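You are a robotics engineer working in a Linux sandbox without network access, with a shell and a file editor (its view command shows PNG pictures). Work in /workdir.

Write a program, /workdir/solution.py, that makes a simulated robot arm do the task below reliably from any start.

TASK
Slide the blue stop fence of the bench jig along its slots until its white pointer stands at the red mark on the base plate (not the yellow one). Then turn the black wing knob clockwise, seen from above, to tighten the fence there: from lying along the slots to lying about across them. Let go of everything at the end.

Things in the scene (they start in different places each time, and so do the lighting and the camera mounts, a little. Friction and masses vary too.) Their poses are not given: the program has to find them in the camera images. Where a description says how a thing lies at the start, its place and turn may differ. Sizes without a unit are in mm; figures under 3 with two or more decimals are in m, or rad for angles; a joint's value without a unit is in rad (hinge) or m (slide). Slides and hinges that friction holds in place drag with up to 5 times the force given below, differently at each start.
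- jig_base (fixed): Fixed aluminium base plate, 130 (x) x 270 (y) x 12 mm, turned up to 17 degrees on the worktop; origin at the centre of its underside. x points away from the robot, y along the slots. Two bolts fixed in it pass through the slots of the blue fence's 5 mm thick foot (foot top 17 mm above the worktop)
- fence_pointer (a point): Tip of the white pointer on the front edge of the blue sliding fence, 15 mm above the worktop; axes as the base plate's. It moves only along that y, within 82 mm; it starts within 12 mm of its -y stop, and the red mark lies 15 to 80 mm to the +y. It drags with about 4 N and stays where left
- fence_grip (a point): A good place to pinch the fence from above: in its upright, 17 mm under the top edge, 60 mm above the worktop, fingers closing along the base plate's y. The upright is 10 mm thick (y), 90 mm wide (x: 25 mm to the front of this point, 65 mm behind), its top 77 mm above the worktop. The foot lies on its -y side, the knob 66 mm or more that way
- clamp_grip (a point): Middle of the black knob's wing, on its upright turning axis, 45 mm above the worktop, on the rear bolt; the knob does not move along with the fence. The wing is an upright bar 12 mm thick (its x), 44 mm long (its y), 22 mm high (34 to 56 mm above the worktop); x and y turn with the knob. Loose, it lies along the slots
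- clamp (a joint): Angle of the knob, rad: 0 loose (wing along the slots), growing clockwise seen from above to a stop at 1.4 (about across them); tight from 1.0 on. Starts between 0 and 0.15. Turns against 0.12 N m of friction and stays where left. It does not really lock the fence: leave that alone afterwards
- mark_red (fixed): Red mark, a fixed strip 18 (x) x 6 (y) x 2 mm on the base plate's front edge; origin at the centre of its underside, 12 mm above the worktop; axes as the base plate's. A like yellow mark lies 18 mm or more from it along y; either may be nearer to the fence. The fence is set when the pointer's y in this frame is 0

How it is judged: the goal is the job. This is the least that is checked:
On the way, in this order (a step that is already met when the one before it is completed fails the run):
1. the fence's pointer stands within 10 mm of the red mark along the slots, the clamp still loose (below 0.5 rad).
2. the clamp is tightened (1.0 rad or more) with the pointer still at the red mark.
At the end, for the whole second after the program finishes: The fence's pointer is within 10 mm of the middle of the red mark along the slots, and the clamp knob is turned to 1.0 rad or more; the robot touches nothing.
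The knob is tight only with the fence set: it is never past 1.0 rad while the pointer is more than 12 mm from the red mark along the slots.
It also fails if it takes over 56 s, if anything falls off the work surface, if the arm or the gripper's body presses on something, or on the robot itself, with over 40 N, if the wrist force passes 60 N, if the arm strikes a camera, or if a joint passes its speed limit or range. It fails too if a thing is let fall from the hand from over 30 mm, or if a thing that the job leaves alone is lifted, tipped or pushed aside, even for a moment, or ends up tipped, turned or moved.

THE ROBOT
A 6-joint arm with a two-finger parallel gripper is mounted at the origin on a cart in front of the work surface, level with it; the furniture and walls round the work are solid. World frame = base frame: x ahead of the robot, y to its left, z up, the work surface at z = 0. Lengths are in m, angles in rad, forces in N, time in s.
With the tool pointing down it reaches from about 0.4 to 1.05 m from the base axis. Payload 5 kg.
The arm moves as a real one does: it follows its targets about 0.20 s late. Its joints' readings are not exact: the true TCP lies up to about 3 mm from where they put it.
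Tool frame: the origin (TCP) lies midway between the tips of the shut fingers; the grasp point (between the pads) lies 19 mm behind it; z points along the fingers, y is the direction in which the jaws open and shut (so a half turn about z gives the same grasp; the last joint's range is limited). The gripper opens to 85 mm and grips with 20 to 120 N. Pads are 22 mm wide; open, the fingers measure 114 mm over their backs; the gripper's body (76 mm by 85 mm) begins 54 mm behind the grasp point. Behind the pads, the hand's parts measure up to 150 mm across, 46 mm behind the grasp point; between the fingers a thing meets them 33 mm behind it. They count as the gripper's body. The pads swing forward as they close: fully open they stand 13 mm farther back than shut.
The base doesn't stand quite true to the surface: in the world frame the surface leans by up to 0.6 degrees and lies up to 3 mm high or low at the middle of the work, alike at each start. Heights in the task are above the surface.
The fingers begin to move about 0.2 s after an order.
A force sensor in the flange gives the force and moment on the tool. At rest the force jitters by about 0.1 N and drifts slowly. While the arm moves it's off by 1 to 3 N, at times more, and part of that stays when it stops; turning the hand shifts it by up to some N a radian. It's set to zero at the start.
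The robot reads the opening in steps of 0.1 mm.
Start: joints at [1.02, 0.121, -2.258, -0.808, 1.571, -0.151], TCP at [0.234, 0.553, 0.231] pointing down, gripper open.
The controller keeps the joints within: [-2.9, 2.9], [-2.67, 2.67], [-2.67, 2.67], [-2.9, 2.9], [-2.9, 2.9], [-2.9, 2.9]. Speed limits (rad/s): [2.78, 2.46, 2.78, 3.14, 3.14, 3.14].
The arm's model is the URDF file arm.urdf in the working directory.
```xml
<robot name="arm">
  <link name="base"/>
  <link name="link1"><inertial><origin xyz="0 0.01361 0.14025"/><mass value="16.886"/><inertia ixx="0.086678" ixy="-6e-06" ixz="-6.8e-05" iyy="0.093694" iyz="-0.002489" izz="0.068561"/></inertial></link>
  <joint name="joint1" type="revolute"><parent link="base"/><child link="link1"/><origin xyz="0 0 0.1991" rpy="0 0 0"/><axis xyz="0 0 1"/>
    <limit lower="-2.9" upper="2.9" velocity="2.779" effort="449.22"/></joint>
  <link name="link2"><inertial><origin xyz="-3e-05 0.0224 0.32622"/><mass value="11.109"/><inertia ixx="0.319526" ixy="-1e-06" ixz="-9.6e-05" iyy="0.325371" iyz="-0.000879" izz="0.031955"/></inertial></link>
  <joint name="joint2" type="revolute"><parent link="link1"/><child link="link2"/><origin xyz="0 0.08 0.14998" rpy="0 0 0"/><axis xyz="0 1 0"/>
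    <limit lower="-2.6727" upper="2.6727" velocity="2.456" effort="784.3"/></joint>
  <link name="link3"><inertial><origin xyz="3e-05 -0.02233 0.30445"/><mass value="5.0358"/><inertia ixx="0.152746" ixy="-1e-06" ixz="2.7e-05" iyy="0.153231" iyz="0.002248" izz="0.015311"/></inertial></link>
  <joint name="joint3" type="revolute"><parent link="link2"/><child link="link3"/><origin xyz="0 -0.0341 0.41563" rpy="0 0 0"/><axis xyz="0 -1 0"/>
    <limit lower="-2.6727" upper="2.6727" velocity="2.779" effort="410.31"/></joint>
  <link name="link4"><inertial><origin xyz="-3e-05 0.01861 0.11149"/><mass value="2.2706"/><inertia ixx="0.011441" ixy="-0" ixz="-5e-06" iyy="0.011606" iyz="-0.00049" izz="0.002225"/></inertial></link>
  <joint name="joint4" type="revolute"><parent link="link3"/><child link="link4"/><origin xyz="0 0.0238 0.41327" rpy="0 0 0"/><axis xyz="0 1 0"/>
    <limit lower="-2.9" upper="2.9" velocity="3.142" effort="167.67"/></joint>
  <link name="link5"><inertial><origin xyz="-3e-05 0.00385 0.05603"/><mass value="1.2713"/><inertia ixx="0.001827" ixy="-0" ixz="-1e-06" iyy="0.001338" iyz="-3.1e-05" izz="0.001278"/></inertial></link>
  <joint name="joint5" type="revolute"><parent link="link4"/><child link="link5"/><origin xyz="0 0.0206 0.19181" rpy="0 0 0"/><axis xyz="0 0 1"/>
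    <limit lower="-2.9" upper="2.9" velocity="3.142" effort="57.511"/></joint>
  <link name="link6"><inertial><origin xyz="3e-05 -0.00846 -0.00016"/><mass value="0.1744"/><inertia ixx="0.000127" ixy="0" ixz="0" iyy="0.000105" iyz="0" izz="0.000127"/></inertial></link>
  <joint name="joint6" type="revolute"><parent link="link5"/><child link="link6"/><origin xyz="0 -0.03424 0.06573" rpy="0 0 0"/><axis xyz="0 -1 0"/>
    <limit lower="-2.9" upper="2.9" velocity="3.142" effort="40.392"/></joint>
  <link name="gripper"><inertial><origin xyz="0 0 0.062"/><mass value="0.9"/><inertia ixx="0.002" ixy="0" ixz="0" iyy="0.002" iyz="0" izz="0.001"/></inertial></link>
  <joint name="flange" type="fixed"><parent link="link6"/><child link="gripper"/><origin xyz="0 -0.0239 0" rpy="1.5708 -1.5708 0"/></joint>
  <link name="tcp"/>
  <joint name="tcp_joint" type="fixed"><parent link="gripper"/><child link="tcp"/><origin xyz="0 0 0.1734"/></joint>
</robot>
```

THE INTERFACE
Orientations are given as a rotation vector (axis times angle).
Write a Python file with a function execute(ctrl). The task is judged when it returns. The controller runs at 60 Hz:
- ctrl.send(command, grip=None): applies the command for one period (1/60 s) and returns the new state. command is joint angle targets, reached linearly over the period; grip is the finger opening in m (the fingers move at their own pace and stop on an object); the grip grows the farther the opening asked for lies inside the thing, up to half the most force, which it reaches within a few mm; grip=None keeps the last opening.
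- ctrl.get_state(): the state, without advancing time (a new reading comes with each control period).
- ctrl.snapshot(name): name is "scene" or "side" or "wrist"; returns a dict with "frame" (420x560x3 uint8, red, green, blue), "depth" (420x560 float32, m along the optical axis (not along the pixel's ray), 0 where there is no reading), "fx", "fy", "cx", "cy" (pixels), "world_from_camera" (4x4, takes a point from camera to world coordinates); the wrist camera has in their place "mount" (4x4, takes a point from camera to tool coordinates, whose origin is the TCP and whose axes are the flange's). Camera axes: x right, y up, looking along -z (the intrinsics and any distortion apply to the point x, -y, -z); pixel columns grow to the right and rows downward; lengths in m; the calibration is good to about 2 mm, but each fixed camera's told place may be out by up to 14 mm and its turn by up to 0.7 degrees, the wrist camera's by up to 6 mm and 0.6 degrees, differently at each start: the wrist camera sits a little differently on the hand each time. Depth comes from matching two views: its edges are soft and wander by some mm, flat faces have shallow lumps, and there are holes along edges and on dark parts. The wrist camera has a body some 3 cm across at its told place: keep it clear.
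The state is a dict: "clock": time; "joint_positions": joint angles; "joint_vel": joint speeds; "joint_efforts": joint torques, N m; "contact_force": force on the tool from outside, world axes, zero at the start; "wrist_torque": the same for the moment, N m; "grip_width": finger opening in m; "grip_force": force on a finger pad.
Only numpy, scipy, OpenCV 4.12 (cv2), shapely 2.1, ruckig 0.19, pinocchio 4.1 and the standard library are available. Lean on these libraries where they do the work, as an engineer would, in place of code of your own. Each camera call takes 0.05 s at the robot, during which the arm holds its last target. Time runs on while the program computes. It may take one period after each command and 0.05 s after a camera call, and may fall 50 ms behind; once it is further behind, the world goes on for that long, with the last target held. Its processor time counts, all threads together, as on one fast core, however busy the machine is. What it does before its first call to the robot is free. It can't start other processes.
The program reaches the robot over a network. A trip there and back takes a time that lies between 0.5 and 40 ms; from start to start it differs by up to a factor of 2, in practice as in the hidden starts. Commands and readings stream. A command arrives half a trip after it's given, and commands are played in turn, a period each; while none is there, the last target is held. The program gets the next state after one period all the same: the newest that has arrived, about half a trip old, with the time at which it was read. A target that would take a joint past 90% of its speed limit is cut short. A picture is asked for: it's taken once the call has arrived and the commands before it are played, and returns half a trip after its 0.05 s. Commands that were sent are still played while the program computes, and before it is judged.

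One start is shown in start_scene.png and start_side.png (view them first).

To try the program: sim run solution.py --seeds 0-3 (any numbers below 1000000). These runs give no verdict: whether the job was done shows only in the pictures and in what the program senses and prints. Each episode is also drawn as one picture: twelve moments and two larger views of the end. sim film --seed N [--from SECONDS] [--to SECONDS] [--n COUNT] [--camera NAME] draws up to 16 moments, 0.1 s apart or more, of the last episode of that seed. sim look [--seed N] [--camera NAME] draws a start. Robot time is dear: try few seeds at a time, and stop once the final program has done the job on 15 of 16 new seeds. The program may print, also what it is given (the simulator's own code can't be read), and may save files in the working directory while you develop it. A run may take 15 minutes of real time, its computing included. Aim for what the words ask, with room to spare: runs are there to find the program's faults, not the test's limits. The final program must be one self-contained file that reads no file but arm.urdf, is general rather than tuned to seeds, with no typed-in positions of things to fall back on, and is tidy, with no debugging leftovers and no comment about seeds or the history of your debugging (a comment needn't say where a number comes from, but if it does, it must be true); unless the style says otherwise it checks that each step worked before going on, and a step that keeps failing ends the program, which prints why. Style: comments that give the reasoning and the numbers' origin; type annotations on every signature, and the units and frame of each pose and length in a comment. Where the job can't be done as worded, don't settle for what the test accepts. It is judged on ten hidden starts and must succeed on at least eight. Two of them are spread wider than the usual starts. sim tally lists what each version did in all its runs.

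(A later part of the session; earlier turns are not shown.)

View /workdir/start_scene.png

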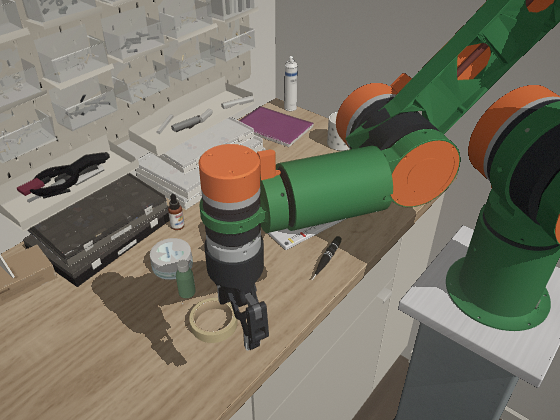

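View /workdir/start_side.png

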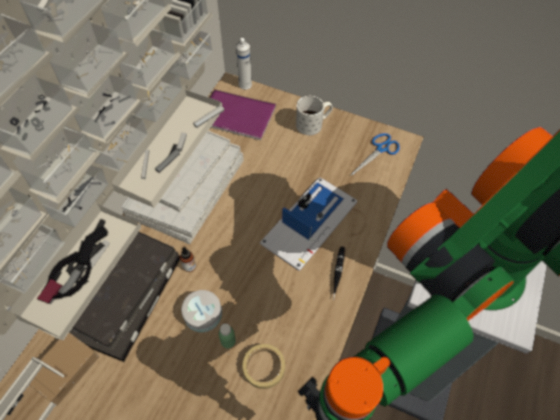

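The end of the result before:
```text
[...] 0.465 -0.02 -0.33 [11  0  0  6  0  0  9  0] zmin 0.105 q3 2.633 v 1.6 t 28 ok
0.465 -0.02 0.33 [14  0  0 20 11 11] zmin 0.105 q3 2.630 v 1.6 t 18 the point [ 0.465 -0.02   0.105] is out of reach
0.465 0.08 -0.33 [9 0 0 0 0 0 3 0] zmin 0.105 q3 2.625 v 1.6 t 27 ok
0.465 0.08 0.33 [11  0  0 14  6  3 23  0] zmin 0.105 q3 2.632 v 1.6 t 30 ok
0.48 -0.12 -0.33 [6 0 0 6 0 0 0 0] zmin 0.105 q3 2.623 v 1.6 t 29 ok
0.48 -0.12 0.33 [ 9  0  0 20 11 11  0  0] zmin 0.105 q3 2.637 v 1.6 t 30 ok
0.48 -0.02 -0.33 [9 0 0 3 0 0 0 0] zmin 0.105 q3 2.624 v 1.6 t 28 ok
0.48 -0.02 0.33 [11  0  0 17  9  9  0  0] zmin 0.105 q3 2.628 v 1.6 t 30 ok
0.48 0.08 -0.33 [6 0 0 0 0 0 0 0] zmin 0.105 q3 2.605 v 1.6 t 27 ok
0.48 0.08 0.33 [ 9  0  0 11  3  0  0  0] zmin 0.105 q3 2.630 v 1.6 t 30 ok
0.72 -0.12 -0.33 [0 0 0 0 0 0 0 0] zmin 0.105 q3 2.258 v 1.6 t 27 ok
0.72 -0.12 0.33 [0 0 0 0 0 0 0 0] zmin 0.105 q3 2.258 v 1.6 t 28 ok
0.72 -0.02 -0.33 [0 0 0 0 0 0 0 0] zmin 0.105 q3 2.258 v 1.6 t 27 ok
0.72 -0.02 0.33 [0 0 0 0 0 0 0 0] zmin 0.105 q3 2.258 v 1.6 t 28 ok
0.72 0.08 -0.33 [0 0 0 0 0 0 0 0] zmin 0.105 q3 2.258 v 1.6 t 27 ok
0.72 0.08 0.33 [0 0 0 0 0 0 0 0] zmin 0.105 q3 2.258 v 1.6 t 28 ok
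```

```bash
cd /workdir; for s in 312 434 427; do sim run solution.py --seeds $s | grep -v printed; done; cp $(ls -t pics/film_*_312.png | head -1) m.png
```

View /workdir/m.png

```text
seed 312: ran (33.58 s)
  peaks (forces smoothed over 0.04 s; joint_speed as a share of its limit): {'wrist_N': 32.29, 'joint_speed': 0.51}
    The red mark is 69.3 mm along; the knob is at 0.12 rad.
    Done: pointer +0.5 mm from the red mark, knob at 1.39 rad.
seed 312 drawn, picture: /workdir/pics/film_61_312.png
1 run
seed 434: ran (33.73 s)
  peaks (forces smoothed over 0.04 s; joint_speed as a share of its limit): {'wrist_N': 14.11, 'joint_speed': 0.51}
    The red mark is 56.2 mm along; the knob is at 0.01 rad.
    Done: pointer +0.8 mm from the red mark, knob at 1.36 rad.
seed 434 drawn, picture: /workdir/pics/film_62_434.png
1 run
seed 427: ran (32.91 s)
  peaks (forces smoothed over 0.04 s; joint_speed as a share of its limit): {'wrist_N': 23.15, 'joint_speed': 0.51}
    The red mark is 35.8 mm along; the knob is at 0.15 rad.
    Done: pointer +0.2 mm from the red mark, knob at 1.38 rad.
seed 427 drawn, picture: /workdir/pics/film_63_427.png
1 run
```

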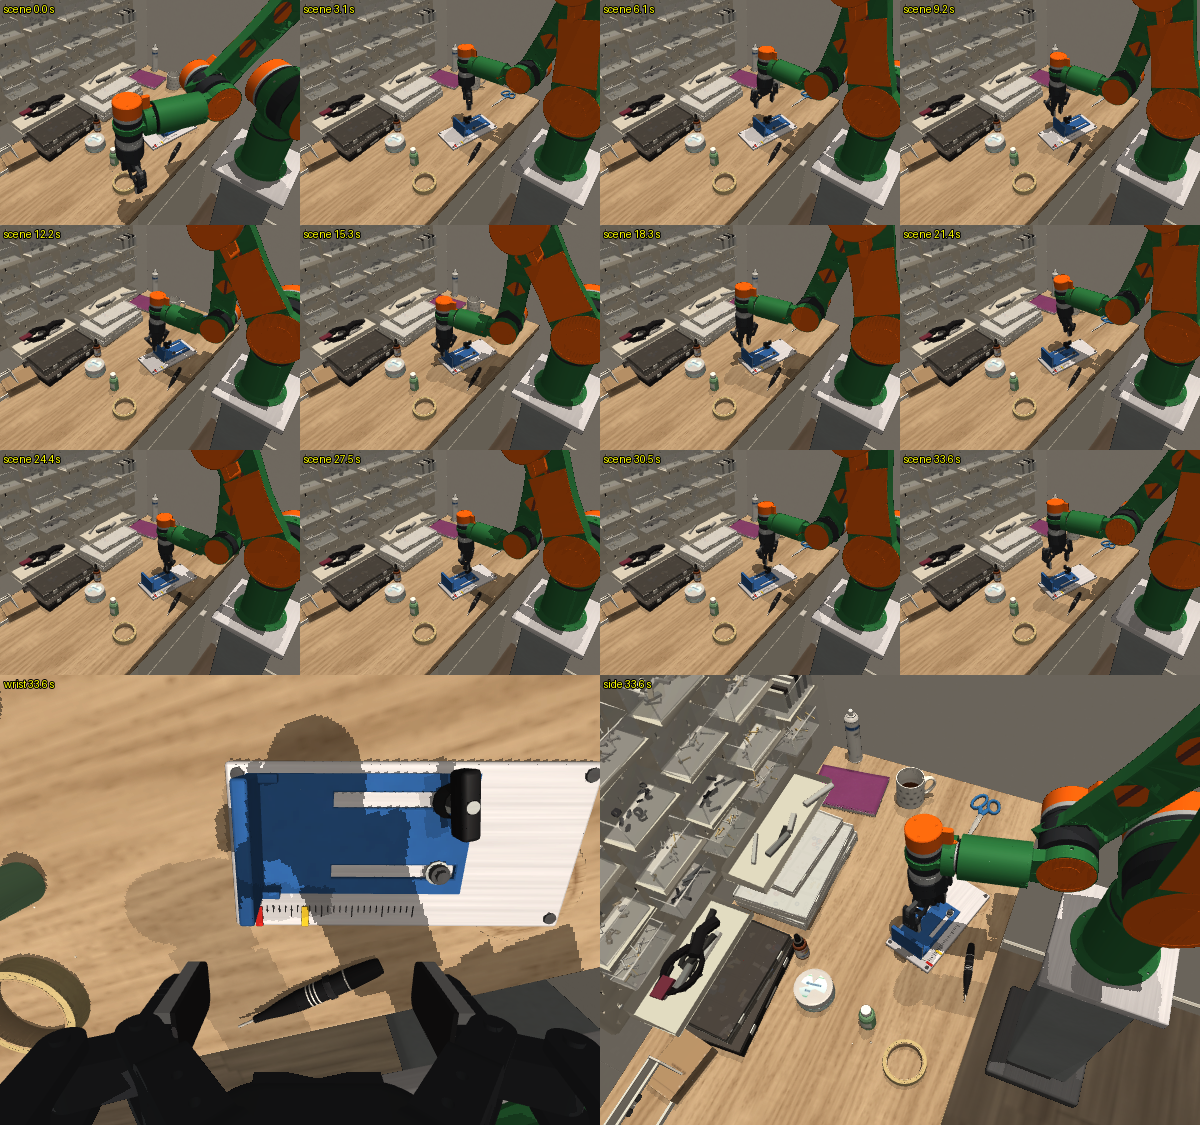

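```bash
cd /workdir; sed -n '1,275p' solution.py; sed -n '/^class Job/,$p' solution.py | sed -n '25,220p'
```

```bash
cd /workdir; for r in 420 432 500-503; do sim run solution.py --seeds $r | grep -v -e drawn -e printed -e 'red mark is' -e '^. run'; done
```

```text
"""Slide the jig's fence to the red mark, then tighten the wing knob.

1. A fixed camera finds the blue fence roughly; the wrist camera surveys the jig.
2. The knob is seen with the hand at two turns, which gives both its axis and
   the error in the wrist camera's mount.
3. The fence is slid between the fingers and checked in a picture. Only then is
   the knob pinched, turned to its stop and checked in the same way.

Units are m, rad, N and s. Points are in the world (robot base) frame unless a
comment says otherwise; a "height" is measured from the worktop. A pose is
[x, y, z, yaw, lean] of the TCP in the world frame. Yaw is the heading of the
tool's x axis, anticlockwise seen from above; the jaws close at right angles to
it. Lean tips the wrist towards that heading, so the pads stay upright. It is
zero (tool straight down) except near the base, where the elbow cannot fold enough.
"""
from __future__ import annotations

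from dataclasses import dataclass
from typing import Any, Callable, Iterator, TypeVar

import cv2
import numpy as np
import pinocchio as pin
import ruckig

Array = np.ndarray
T = TypeVar("T")

# The jig, from the task's description (m, rad).
UPRIGHT_TOP = 0.077       # height
UPRIGHT_WIDTH = 0.090     # along the jig's x
UPRIGHT_THICK = 0.010     # along the jig's y
FENCE_GRIP_HEIGHT = 0.060
FENCE_GRIP_X = -0.020     # jig x from the upright's middle: 25 mm behind its front end
MARK_TOP = 0.014          # height
MARK_WIDTH = 0.006        # along the jig's y
WING_BOTTOM = 0.034       # height
WING_TOP = 0.056          # height
WING_THICK = 0.012
WING_LENGTH = 0.044
KNOB_STOP = 1.4           # clockwise from along the slots
# The jig, as measured in wrist pictures (m). The pointer lies in the upright's mid-plane.
CAP_RADIUS = 0.0045       # pale cap on the knob's axis
MARK_X = -0.068           # jig x of the marks' middle from the upright's middle

# The robot.
PERIOD = 1 / 60           # s
GRASP_DEPTH = 0.019       # m from the TCP back to the grasp point
JOINT_LIMITS = np.array([2.9, 2.67, 2.67, 2.9, 2.9, 2.9])  # rad, either way
ELBOW_FOLD = 2.635        # rad, the most planned for joint 3: leaves room for tracking errors
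MIN_RADIUS = 0.48         # m from the base axis; by the URDF, no lean is needed beyond this
MAX_LEAN = 0.55           # rad; the gripper's body still clears the upright

# Heights of the TCP (m).
LOOK_HEIGHT = 0.14        # the jig fits in the wrist picture
HOVER_HEIGHT = 0.105      # fingertips pass 28 mm over the upright
FENCE_TCP_HEIGHT = FENCE_GRIP_HEIGHT - GRASP_DEPTH
KNOB_TCP_HEIGHT = WING_BOTTOM + 0.007  # tips stay above the hub, which is wider than the wing

# Finger openings (m).
WIDE = 0.085              # keeps the fingers out of the pictures
APPROACH = 0.032          # 10 mm clear of each face, and clear of the knob beside the fence
SQUEEZE = 0.006           # asked inside the part, enough for the full 60 N
PLAY = 0.0015             # over the part's thickness, when it is held loosely
SLACK = 0.005             # from this much over the part's thickness the fingers move slowly
SLOW_FINGERS = 0.012      # m/s; the pads swing along the part as they close, and would jolt it

# Motion limits: (m/s, rad/s) of the TCP and of its yaw. Lean changes at half the yaw's rate.
FREE = (0.30, 1.6)
DESCEND = (0.06, 1.0)
WORK = (0.035, 0.6)
SWING = np.array([1.0, 0.7, 0.7, 0.7, 1.0, 1.6])  # rad/s of each joint in free moves

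# Forces. The sensor is tared before each contact, yet drifts some N in a move.
TOUCH_FORCE = 12.0        # N: something is in the way of a descent
EASY_FORCE = 25.0         # N: a grip's own load is eased to this before the knob is turned
JAM_FORCE = 42.0          # N: above the fence's worst drag (20), below the wrist's limit (60)
STOP_TORQUE = 1.1         # N m: above the knob's worst friction (0.6) plus sensor drift
YIELD_DEADBAND = 12.0     # N; yielding to less only winds the joints up against their friction
YIELD_RATE = 6e-5         # m/s per N; the arm is stiff and 0.2 s late, so faster overshoots
ANY_WAY = np.eye(3)       # yield along all three world axes

# What counts as done: well inside the task's 10 mm and 1.0 rad.
FENCE_TOLERANCE = 0.003   # m
KNOB_TIGHT = 1.25         # rad
ATTEMPTS = 3
SATURATION = (90, 65, 40)  # least for a colour (of 255) at each try, since glare washes it out


class StepFailed(Exception):
    """A step did not work; the message says why."""


def rotation(yaw: float) -> Array:
    """2x2 rotation whose columns are the x and y axes of a frame turned by yaw (rad)."""
    return np.array([[np.cos(yaw), -np.sin(yaw)], [np.sin(yaw), np.cos(yaw)]])


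def profile(start: Array, goal: Array, speed: Array) -> Iterator[Array]:
    """Points of a straight, jerk-limited, rest-to-rest move, one per control period."""
    request, path = ruckig.InputParameter(len(start)), ruckig.Trajectory(len(start))
    request.current_position, request.target_position = start.tolist(), goal.tolist()
    request.max_velocity = speed.tolist()
    request.max_acceleration = (3 * speed).tolist()  # full speed in about half a second
    request.max_jerk = (20 * speed).tolist()
    request.synchronization = ruckig.Synchronization.Phase
    ruckig.Ruckig(len(start)).calculate(request, path)
    for step in range(1, int(path.duration / PERIOD) + 2):
        yield np.array(path.at_time(min(step * PERIOD, path.duration))[0])


class Arm:
    """Motion of the tool, the gripper and the tared force sensor."""

    def __init__(self, ctrl: Any) -> None:
        self.model = pin.buildModelFromUrdf("arm.urdf")
        self.data = self.model.createData()
        self.tcp = self.model.getFrameId("tcp")
        self.ctrl = ctrl
        self.state = ctrl.get_state()
        self.q = np.array(self.state["joint_positions"])  # last joint target, rad
        self.pose = self.measured_pose()  # last pose target
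        self.opening = WIDE      # last finger order, m
        self.zero = np.zeros(6)  # sensor reading that counts as no load

    def forward(self, q: Array) -> Array:
        """4x4 world-from-tool transform (m) at joint angles q."""
        pin.framesForwardKinematics(self.model, self.data, q)
        return self.data.oMf[self.tcp].homogeneous.copy()

    def inverse(self, pose: Array) -> Array:
        """Joint angles for a pose, by Newton steps from the last target."""
        wanted = pin.rpy.rpyToMatrix(np.pi, pose[4], pose[3])
        q = self.q.copy()
        for _ in range(50):
            tool = self.forward(q)
            error = np.r_[pose[:3] - tool[:3, 3], pin.log3(wanted @ tool[:3, :3].T)]
            if np.linalg.norm(error) < 1e-6:
                if np.all(np.abs(q) < JOINT_LIMITS - 0.01):
                    return q
                break
            jacobian = pin.computeFrameJacobian(
                self.model, self.data, q, self.tcp, pin.LOCAL_WORLD_ALIGNED)
            step = np.linalg.solve(jacobian, error)
            q += step * min(1.0, 0.3 / np.abs(step).max())  # short steps keep the arm's posture
        raise StepFailed(f"pose {pose.round(3)} is out of reach")

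    def reaches(self, pose: Array) -> bool:
        """Whether a pose can be reached with room to spare at the elbow."""
        try:
            return bool(abs(self.inverse(pose)[2]) < ELBOW_FOLD)
        except StepFailed:
            return False

    def leaned(self, pose: Array, *later: Array) -> Array:
        """The pose with the least lean that brings it, and any later poses, within reach."""
        for lean in np.linspace(0.0, MAX_LEAN, 12):
            if all(self.reaches(np.r_[each[:4], lean]) for each in (pose, *later)):
                return np.r_[pose[:4], lean]
        raise StepFailed(f"the point {pose[:3].round(3)} is out of reach")

    def send(self, q: Array) -> None:
        """Command joint angles for one period."""
        self.q = q
        self.state = self.ctrl.send(q, self.opening)

    def go(self, pose: Array) -> None:
        """Command a pose for one period."""
        self.send(self.inverse(pose))
        self.pose = pose

    def tool(self) -> Array:
        """4x4 world-from-tool transform (m) by the latest joint readings."""
        return self.forward(np.array(self.state["joint_positions"]))

    def measured_pose(self) -> Array:
        """Pose by the latest joint readings."""
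        tool = self.tool()
        _, lean, yaw = pin.rpy.matrixToRpy(tool[:3, :3])
        return np.r_[tool[:3, 3], yaw, lean]

    def load(self) -> Array:
        """Force (N) and moment (N m) on the tool since the last tare, world axes."""
        return np.r_[self.state["contact_force"], self.state["wrist_torque"]] - self.zero

    def tare(self) -> None:
        """Take the present load, averaged over 0.1 s, as zero."""
        samples = []
        for _ in range(6):
            self.send(self.q)
            samples.append(self.load())
        self.zero = self.zero + np.mean(samples, axis=0)

    def settle(self, tolerance: float = 0.002) -> None:
        """Wait, 1.5 s at most, until the arm rests within tolerance (m) of its target."""
        for step in range(90):
            self.send(self.q)
            near = np.linalg.norm(self.tool()[:3, 3] - self.pose[:3]) < tolerance
            if step >= 15 and near and np.abs(self.state["joint_vel"]).max() < 0.015:
                return

    def swing(self, pose: Array) -> None:
        """Free move in joint space, which unlike a straight line stays within the joints' limits."""
        for q in profile(self.q, self.inverse(pose), SWING):
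            self.send(q)
        self.pose = pose

    def give(self, axes: Array) -> Array:
        """Pose step that eases the force along the given unit axes (rows, world frame)."""
        force = axes @ self.load()[:3]
        excess = force - np.clip(force, -YIELD_DEADBAND, YIELD_DEADBAND)
        return np.r_[YIELD_RATE * PERIOD * excess @ axes, 0.0, 0.0]

    def move(self, goal: Array, speed: tuple[float, float] = FREE, soft: Array | None = None,
             until: Callable[[], bool] | None = None) -> bool:
        """Straight move to a pose, yielding along the `soft` axes. False if `until` cut it short."""
        self.inverse(goal)  # an unreachable goal is refused before setting off
        shift = np.zeros(5)
        for pose in profile(self.pose, goal, np.array([speed[0]] * 3 + [speed[1], speed[1] / 2])):
            if until is not None and until():
                self.back_off()
                return False
            if soft is not None:
                shift += self.give(soft)
            self.go(pose + shift)
        return True

    def hold(self, seconds: float, soft: Array) -> None:
        """Stay in place, yielding along the `soft` axes."""
        for _ in range(round(seconds / PERIOD)):
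            self.go(self.pose + self.give(soft))

    def ease(self) -> None:
        """Yield, 1.5 s at most, until the force on the tool is small."""
        for _ in range(15):
            if np.linalg.norm(self.load()[:3]) < EASY_FORCE:
                return
            self.hold(0.1, ANY_WAY)

    def ramp_fingers(self, opening: float) -> None:
        """Change the ordered opening (m) slowly, yielding to whatever the pads press on."""
        steps = int(abs(opening - self.opening) / (SLOW_FINGERS * PERIOD)) + 2
        for order in np.linspace(self.opening, opening, steps):
            self.opening = float(order)
            self.hold(PERIOD, ANY_WAY)

    def fingers(self, opening: float) -> None:
        """Order an opening (m) and wait, yielding, until the fingers have stopped."""
        self.opening = opening
        self.hold(0.35, ANY_WAY)  # they start 0.2 s after the order
        for _ in range(20):
            before = self.state["grip_width"]
            self.hold(0.1, ANY_WAY)
            if abs(self.state["grip_width"] - before) < 0.0003:
                return

    def back_off(self) -> None:
        """Drop the part of a move that the lagging arm has not made yet."""
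        self.move(self.measured_pose())


def unproject(shot: dict[str, Any], camera: Array) -> Array:
    """World point (m) of each pixel, NaN where depth is missing; camera is world-from-camera."""
    depth = np.where(shot["depth"] > 0, shot["depth"], np.nan).astype(np.float32)
    row, col = np.indices(depth.shape, dtype=np.float32)
    local = cv2.merge([(col - np.float32(shot["cx"])) / np.float32(shot["fx"]) * depth,
                       (np.float32(shot["cy"]) - row) / np.float32(shot["fy"]) * depth, -depth])
    return cv2.transform(local, camera[:3])


def blobs(mask: Array, least: int) -> list[Array]:
    """Masks of the connected regions with at least `least` pixels, largest first."""
    _, labels, stats, _ = cv2.connectedComponentsWithStats(mask.astype(np.uint8))
    areas = stats[1:, cv2.CC_STAT_AREA]
    return [labels == i + 1 for i in np.argsort(-areas) if areas[i] >= least]
        print(f"Done: pointer {1000 * self.gap():+.1f} mm from the red mark, knob at {self.angle:.2f} rad.")

    def above(self, xy: Array, height: float, yaw: float) -> Array:
        """Pose with the TCP at a height (m) over world xy (m), leaning no more than it must."""
        return self.arm.leaned(np.r_[xy, self.floor + height, yaw, 0.0])

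    def look_pose(self, xy: Array, yaw: float, tries: int) -> Array:
        """Pose over world xy (m) for a look at the jig, higher at each try for a wider view."""
        return self.above(xy, LOOK_HEIGHT + 0.03 * tries, yaw)

    def look_from(self, pose: Array) -> View:
        """Go to a pose with the fingers wide and take a wrist picture."""
        self.arm.opening = WIDE
        self.arm.swing(pose)
        return View(self.arm, self.bias)

    def gap(self) -> float:
        """Distance (m) along the slots from the pointer to the red mark."""
        return float(self.fence.local(self.mark)[1])

    def survey(self, rough: Array, tries: int) -> None:
        """Find the upright, the knob and the worktop from over the fence's rough world xy (m)."""
        # The camera sits ahead of the hand, so the hand stops 20 mm short.
        view = self.look_from(self.look_pose(rough - [0.02, 0.0], 0.0, tries))
        self.fence = view.upright()
        self.knob, self.angle = view.wing(self.fence)
        # The worktop is within 3 mm of z = 0 and the camera's place within 6 mm: weighting the
        # two by their inverse variances leaves the camera one part in five.
        self.floor = float(view.surface(self.knob)) / 5

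    def locate_knob(self, tries: int) -> None:
        """See the knob's axis with the hand at two turns. The camera's error turns with the
        hand and the knob does not, so seen = axis + rotation(yaw) bias can be solved for both."""
        yaws = (self.fence.yaw + np.pi / 2, self.fence.yaw)
        # The hand must turn about the vertical, so it keeps to where it need not lean.
        xy = self.knob * max(1.0, MIN_RADIUS / np.linalg.norm(self.knob))
        seen = [self.look_from(self.above(xy, HOVER_HEIGHT + 0.015 * tries, yaw))
                .knob_axis(self.fence) for yaw in yaws]
        design = np.block([[np.eye(2), rotation(yaw)] for yaw in yaws])
        axis, bias = np.split(np.linalg.solve(design, np.concatenate(seen)), 2)
        if np.linalg.norm(bias) > 0.014:  # 6 mm and 0.6 degrees at this range make about 8 mm
            raise StepFailed("the two views of the knob disagree")
        self.knob, self.bias = axis, bias

    def locate_mark(self, tries: int) -> None:
        """Measure the fence and the red mark in one picture, so the camera's errors cancel."""
        # From over the middle of the fence's travel the upright cannot hide a mark on its +y side.
        self.gauge_pose = self.look_pose(self.fence.world(-0.035, 0.035), self.fence.yaw, tries)
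        view = self.look_from(self.gauge_pose)
        self.fence = view.upright()
        self.mark = view.red_mark(self.fence, SATURATION[tries])
        print(f"The red mark is {1000 * self.gap():.1f} mm along; the knob is at {self.angle:.2f} rad.")

    def inspect(self) -> None:
        """Measure the fence and the knob's angle from where the mark was measured. The mark's
        place is kept from then, since a set fence may hide it."""
        view = self.look_from(self.gauge_pose)
        self.fence = view.upright()
        _, self.angle = view.wing(self.fence)

    def hover(self, pose: Array) -> Array:
        """Pose clear of the jig, straight above a working pose and leaning at least as much."""
        hover = self.above(pose[:2], HOVER_HEIGHT, pose[3])
        return np.r_[hover[:4], max(hover[4], pose[4])]

    def straddle(self, pose: Array, thickness: float) -> None:
        """Come down to a pose, either side of a part of that thickness (m), and close the
        fingers loosely on it."""
        arm = self.arm
        arm.opening = APPROACH
        arm.swing(self.hover(pose))
        arm.settle()
        arm.tare()
        if not arm.move(pose, DESCEND, until=lambda: arm.load()[2] > TOUCH_FORCE):
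            raise StepFailed("the fingers met something on the way down")
        arm.settle(0.0005)
        arm.tare()
        arm.opening = thickness + SLACK
        arm.ramp_fingers(thickness + PLAY)

    def squeeze(self, thickness: float) -> None:
        """Grip the straddled part of that thickness (m) firmly, and check that it is there."""
        arm = self.arm
        arm.ramp_fingers(thickness - SQUEEZE)
        arm.fingers(thickness - SQUEEZE)
        width, force = arm.state["grip_width"], arm.state["grip_force"]
        # A clean grip reads about 60 N; fingertips wedged on the knob's hub read about 200 N.
        if abs(width - thickness) > 0.003 or not 20.0 < force < 120.0:
            raise StepFailed(f"bad grip: {1000 * width:.1f} mm wide with {force:.0f} N")

    def release(self) -> None:
        """Let go and rise clear of the jig."""
        arm = self.arm
        if arm.opening < APPROACH:
            arm.ramp_fingers(arm.opening + SQUEEZE + SLACK)
            arm.fingers(APPROACH)
        if arm.pose[2] < self.floor + HOVER_HEIGHT:
            arm.move(self.hover(arm.pose))
            arm.settle(0.005)  # the lagging arm would otherwise cut the corner into the next move

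    def jammed(self) -> bool:
        """Whether the force on the tool is more than the job can explain."""
        return bool(np.linalg.norm(self.arm.load()[:3]) > JAM_FORCE)

    def fence_grip(self) -> Array:
        """World xy (m) at which to hold the upright: the recommended place, or up to 40 mm
        farther back if the slide would otherwise make the hand lean."""
        for x in FENCE_GRIP_X + np.linspace(0.0, 0.04, 9):
            if all(np.linalg.norm(self.fence.world(x, y)) > MIN_RADIUS for y in (0.0, self.gap())):
                break
        return self.fence.world(x, 0.0)

    def slide_fence(self) -> None:
        """Slide the upright by the gap last seen and let go. It is pushed between loose fingers:
        a firm grip would tie the stiff arm to the slots and turn tracking errors into force."""
        arm = self.arm
        across, along = rotation(self.fence.yaw).T
        soft = np.array([[*across, 0.0], [0.0, 0.0, 1.0]])  # the slots guide the hand
        grip = self.above(self.fence_grip(), FENCE_TCP_HEIGHT, self.fence.yaw)
        slide = np.r_[along, 0.0, 0.0, 0.0]  # change of pose per m along the slots
        grip = arm.leaned(grip, grip + self.gap() * slide)
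        try:
            self.straddle(grip, UPRIGHT_THICK)
            arm.fingers(UPRIGHT_THICK + PLAY)
            travel = self.gap() - (arm.pose - grip) @ slide  # closing may have moved the hand
            if arm.move(arm.pose + travel * slide, WORK, soft, self.jammed):
                arm.hold(0.3, soft)  # the arm catches up
                self.squeeze(UPRIGHT_THICK)  # takes up the play: the upright ends centred on the TCP
        finally:
            self.release()

    def turn_knob(self, height: float) -> None:
        """Pinch the wing with the TCP at a height (m), turn it clockwise to its stop and let go."""
        arm = self.arm
        loose_yaw = self.fence.yaw + np.pi / 2  # jaws across a wing that lies along the slots
        grip = self.above(self.knob, height, loose_yaw - self.angle)
        turn = np.array([0.0, 0.0, 0.0, self.angle - KNOB_STOP, 0.0])  # change of pose
        grip = arm.leaned(grip, grip + turn)
        try:
            self.straddle(grip, WING_THICK)
            self.squeeze(WING_THICK)
            arm.ease()
            # The bolt centres the yielding hand. The knob resists with a moment about +z.
            if arm.move(arm.pose + turn, WORK, ANY_WAY,
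                        lambda: self.jammed() or arm.load()[5] > STOP_TORQUE):
                arm.hold(0.4, ANY_WAY)  # the arm catches up
        finally:
            self.release()

    def set_fence(self, tries: int) -> None:
        """Bring the pointer to the red mark and check it in a picture."""
        if tries:
            self.inspect()  # the failed try may have moved things
        if abs(self.gap()) > FENCE_TOLERANCE:
            self.slide_fence()
            self.inspect()
        if abs(self.gap()) > FENCE_TOLERANCE:
            raise StepFailed(f"the pointer is {1000 * self.gap():+.1f} mm from the mark")

    def tighten(self, tries: int) -> None:
        """Turn the knob tight and check it in a picture."""
        if tries:
            self.inspect()  # the failed try may have moved things
        if self.angle < KNOB_TIGHT:
            # Later tries grip higher, in case the fingertips caught the hub.
            self.turn_knob(KNOB_TCP_HEIGHT + 0.003 * tries)
            self.inspect()
        if self.angle < KNOB_TIGHT:
            raise StepFailed(f"the knob is only at {self.angle:.2f} rad")


def execute(ctrl: Any) -> None:
    """Do the job, or print why it could not be done."""
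    try:
        Job(ctrl).run()
    except StepFailed as failure:
        print(f"Stopped: {failure}")
```

```text
seed 420: ran (33.03 s)
  peaks (forces smoothed over 0.04 s; joint_speed as a share of its limit): {'wrist_N': 23.51, 'joint_speed': 0.51}
    Done: pointer +0.7 mm from the red mark, knob at 1.37 rad.
seed 432: ran (34.26 s)
  peaks (forces smoothed over 0.04 s; joint_speed as a share of its limit): {'wrist_N': 12.72, 'joint_speed': 0.51}
    surveying the jig, try 1: the fence's upright is not in the wrist picture
    Done: pointer -0.2 mm from the red mark, knob at 1.37 rad.
seed 500: ran (32.77 s, 0.07 s of it while the program computed)
  peaks (forces smoothed over 0.04 s; joint_speed as a share of its limit): {'wrist_N': 24.23, 'joint_speed': 0.51}
    Done: pointer +0.0 mm from the red mark, knob at 1.38 rad.
seed 501: ran (35.94 s, 0.12 s of it while the program computed)
  peaks (forces smoothed over 0.04 s; joint_speed as a share of its limit): {'wrist_N': 9.49, 'joint_speed': 0.51}
    finding the jig, try 1: no camera shows the blue fence
    Done: pointer +0.5 mm from the red mark, knob at 1.37 rad.
seed 502: ran (33.73 s, 0.1 s of it while the program computed)
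  peaks (forces smoothed over 0.04 s; joint_speed as a share of its limit): {'wrist_N': 26.77, 'joint_speed': 0.51}
    Done: pointer +1.8 mm from the red mark, knob at 1.38 rad.
seed 503: ran (32.63 s)
  peaks (forces smoothed over 0.04 s; joint_speed as a share of its limit): {'wrist_N': 24.13, 'joint_speed': 0.51}
    Done: pointer +0.5 mm from the red mark, knob at 1.38 rad.
```

```bash
cd /workdir; f=$(sim film --seed 432 --from 2.2 --to 4 --n 4 --camera wrist | grep -o '/workdir[^ ]*png'); cp $f m2.png; for r in 504-507 508-511; do sim run solution.py --seeds $r | grep -v -e drawn -e printed -e 'red mark is' -e '^. run'; done; rm m.png; python -c "
import cv2,glob,numpy as np
F=[sorted(glob.glob(f'pics/film_*_{s}.png'))[-1] for s in [434,427,420,432,*range(500,512)]];I=[cv2.imread(f)[740:990,150:600] for f in F]
cv2.imwrite('m.png',np.vstack([np.hstack(I[k:k+4]) for k in (0,4,8,12)]))"; sim tally
```

View /workdir/m2.png

View /workdir/m.png

```text
seed 504: ran (33.03 s, 0.18 s of it while the program computed)
  peaks (forces smoothed over 0.04 s; joint_speed as a share of its limit): {'wrist_N': 16.33, 'joint_speed': 0.51}
    Done: pointer +0.0 mm from the red mark, knob at 1.37 rad.
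seed 505: ran (34.31 s, 0.12 s of it while the program computed)
  peaks (forces smoothed over 0.04 s; joint_speed as a share of its limit): {'wrist_N': 13.58, 'joint_speed': 0.51}
    Done: pointer +1.1 mm from the red mark, knob at 1.39 rad.
seed 506: ran (33.55 s)
  peaks (forces smoothed over 0.04 s; joint_speed as a share of its limit): {'wrist_N': 29.03, 'joint_speed': 0.51}
    Done: pointer +0.6 mm from the red mark, knob at 1.37 rad.
seed 507: ran (33.0 s, 0.08 s of it while the program computed)
  peaks (forces smoothed over 0.04 s; joint_speed as a share of its limit): {'wrist_N': 9.05, 'joint_speed': 0.51}
    Done: pointer +0.5 mm from the red mark, knob at 1.37 rad.
seed 508: ran (33.72 s)
  peaks (forces smoothed over 0.04 s; joint_speed as a share of its limit): {'wrist_N': 10.92, 'joint_speed': 0.51}
    Done: pointer +1.0 mm from the red mark, knob at 1.38 rad.
seed 509: ran (32.4 s)
  peaks (forces smoothed over 0.04 s; joint_speed as a share of its limit): {'wrist_N': 19.81, 'joint_speed': 0.51}
    Done: pointer +0.5 mm from the red mark, knob at 1.39 rad.
seed 510: ran (34.26 s, 0.14 s of it while the program computed)
  peaks (forces smoothed over 0.04 s; joint_speed as a share of its limit): {'wrist_N': 23.47, 'joint_speed': 0.51}
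    Done: pointer +0.6 mm from the red mark, knob at 1.39 rad.
seed 511: ran (35.82 s)
  peaks (forces smoothed over 0.04 s; joint_speed as a share of its limit): {'wrist_N': 28.29, 'joint_speed': 0.51}
    surveying the jig, try 1: the fence's upright is not in the wrist picture
    Done: pointer +1.1 mm from the red mark, knob at 1.38 rad.
version 1, dev/dump.py: 2 runs, on seeds 1,215; peak wrist force 0 N, highest fall 0 mm, largest shift of a thing to be left alone 0 mm
version 2, dev/views.py: 2 runs, on seeds 1-2; peak wrist force 2 N, highest fall 0 mm, largest shift of a thing to be left alone 0 mm
version 3, dev/wrap.py: 12 runs, on seeds 2-6,100,107,212; peak wrist force 36 N, highest fall 0 mm, largest shift of a thing to be left alone 0 mm
version 4, solution.py: 8 runs, on seeds 100-107; peak wrist force 36 N, highest fall 0 mm, largest shift of a thing to be left alone 0 mm
version 5, solution.py: 19 runs, on seeds 5,100-101,200-215; peak wrist force 40 N, highest fall 0 mm, largest shift of a thing to be left alone 0 mm
version 6, solution.py: 17 runs, on seeds 215,300-315; peak wrist force 30 N, highest fall 0 mm, largest shift of a thing to be left alone 0 mm
version 7, solution.py as it stands: 17 runs, on seeds 312,420,427,432,434,500-511; peak wrist force 32 N, highest fall 0 mm, largest shift of a thing to be left alone 0 mm
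```

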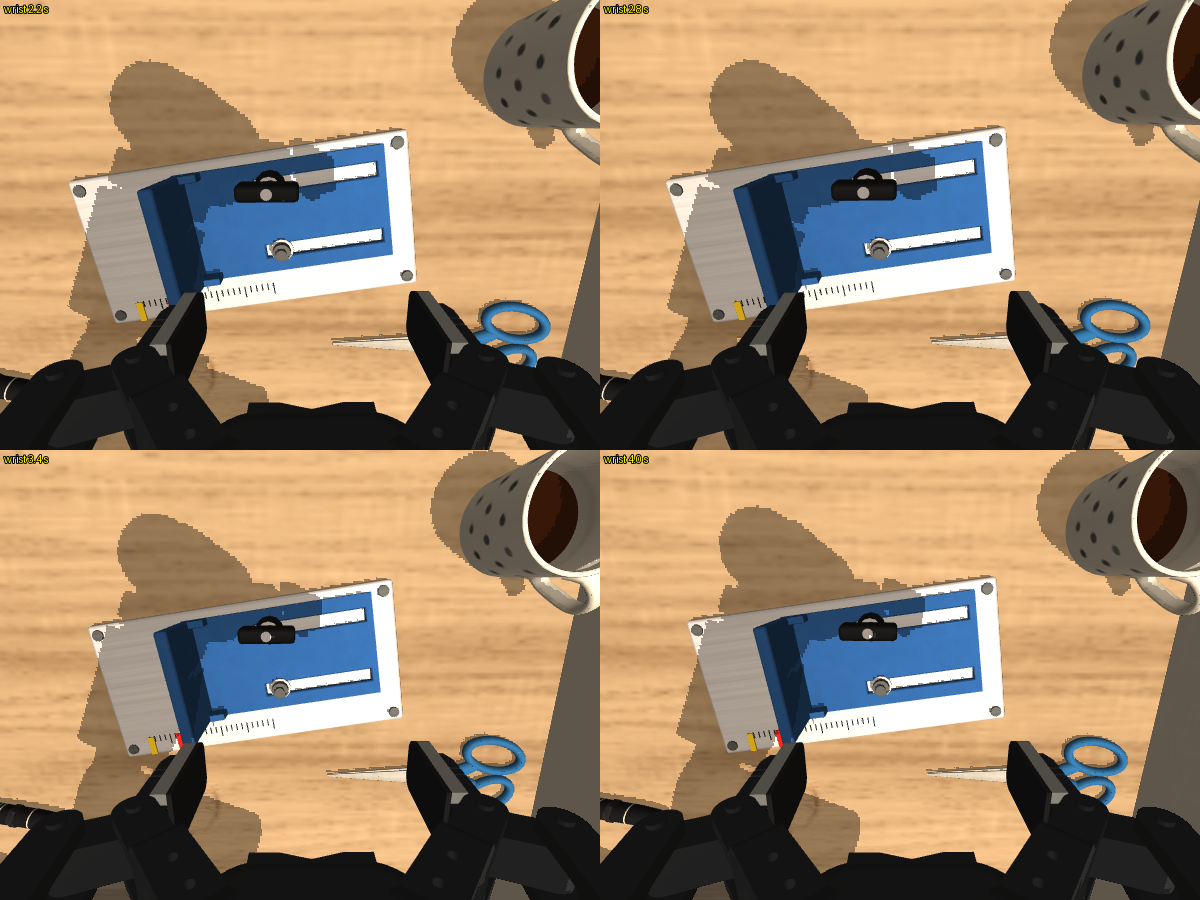

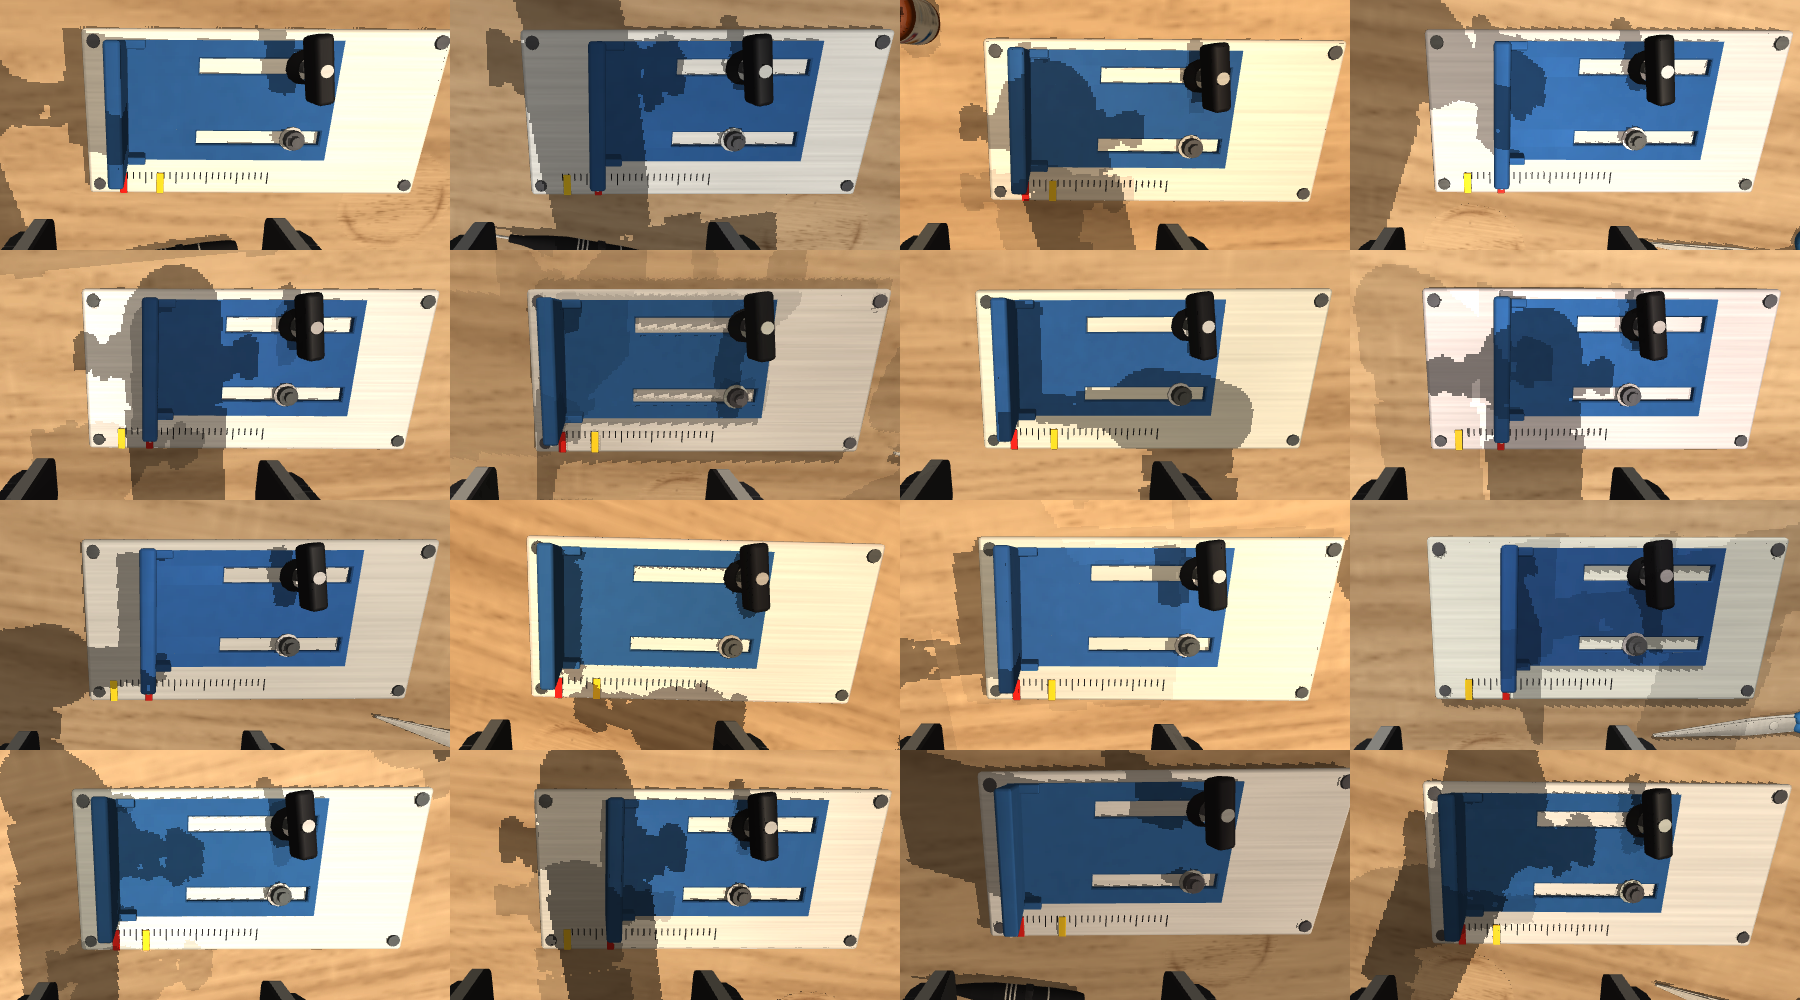

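```bash
cd /workdir; rm -rf dev m.png m2.png __pycache__; ls; sim tally | tail -1
```

```text
arm.urdf
pics
solution.py
start_scene.png
start_side.png
version 7, solution.py as it stands: 17 runs, on seeds 312,420,427,432,434,500-511; peak wrist force 32 N, highest fall 0 mm, largest shift of a thing to be left alone 0 mm
```

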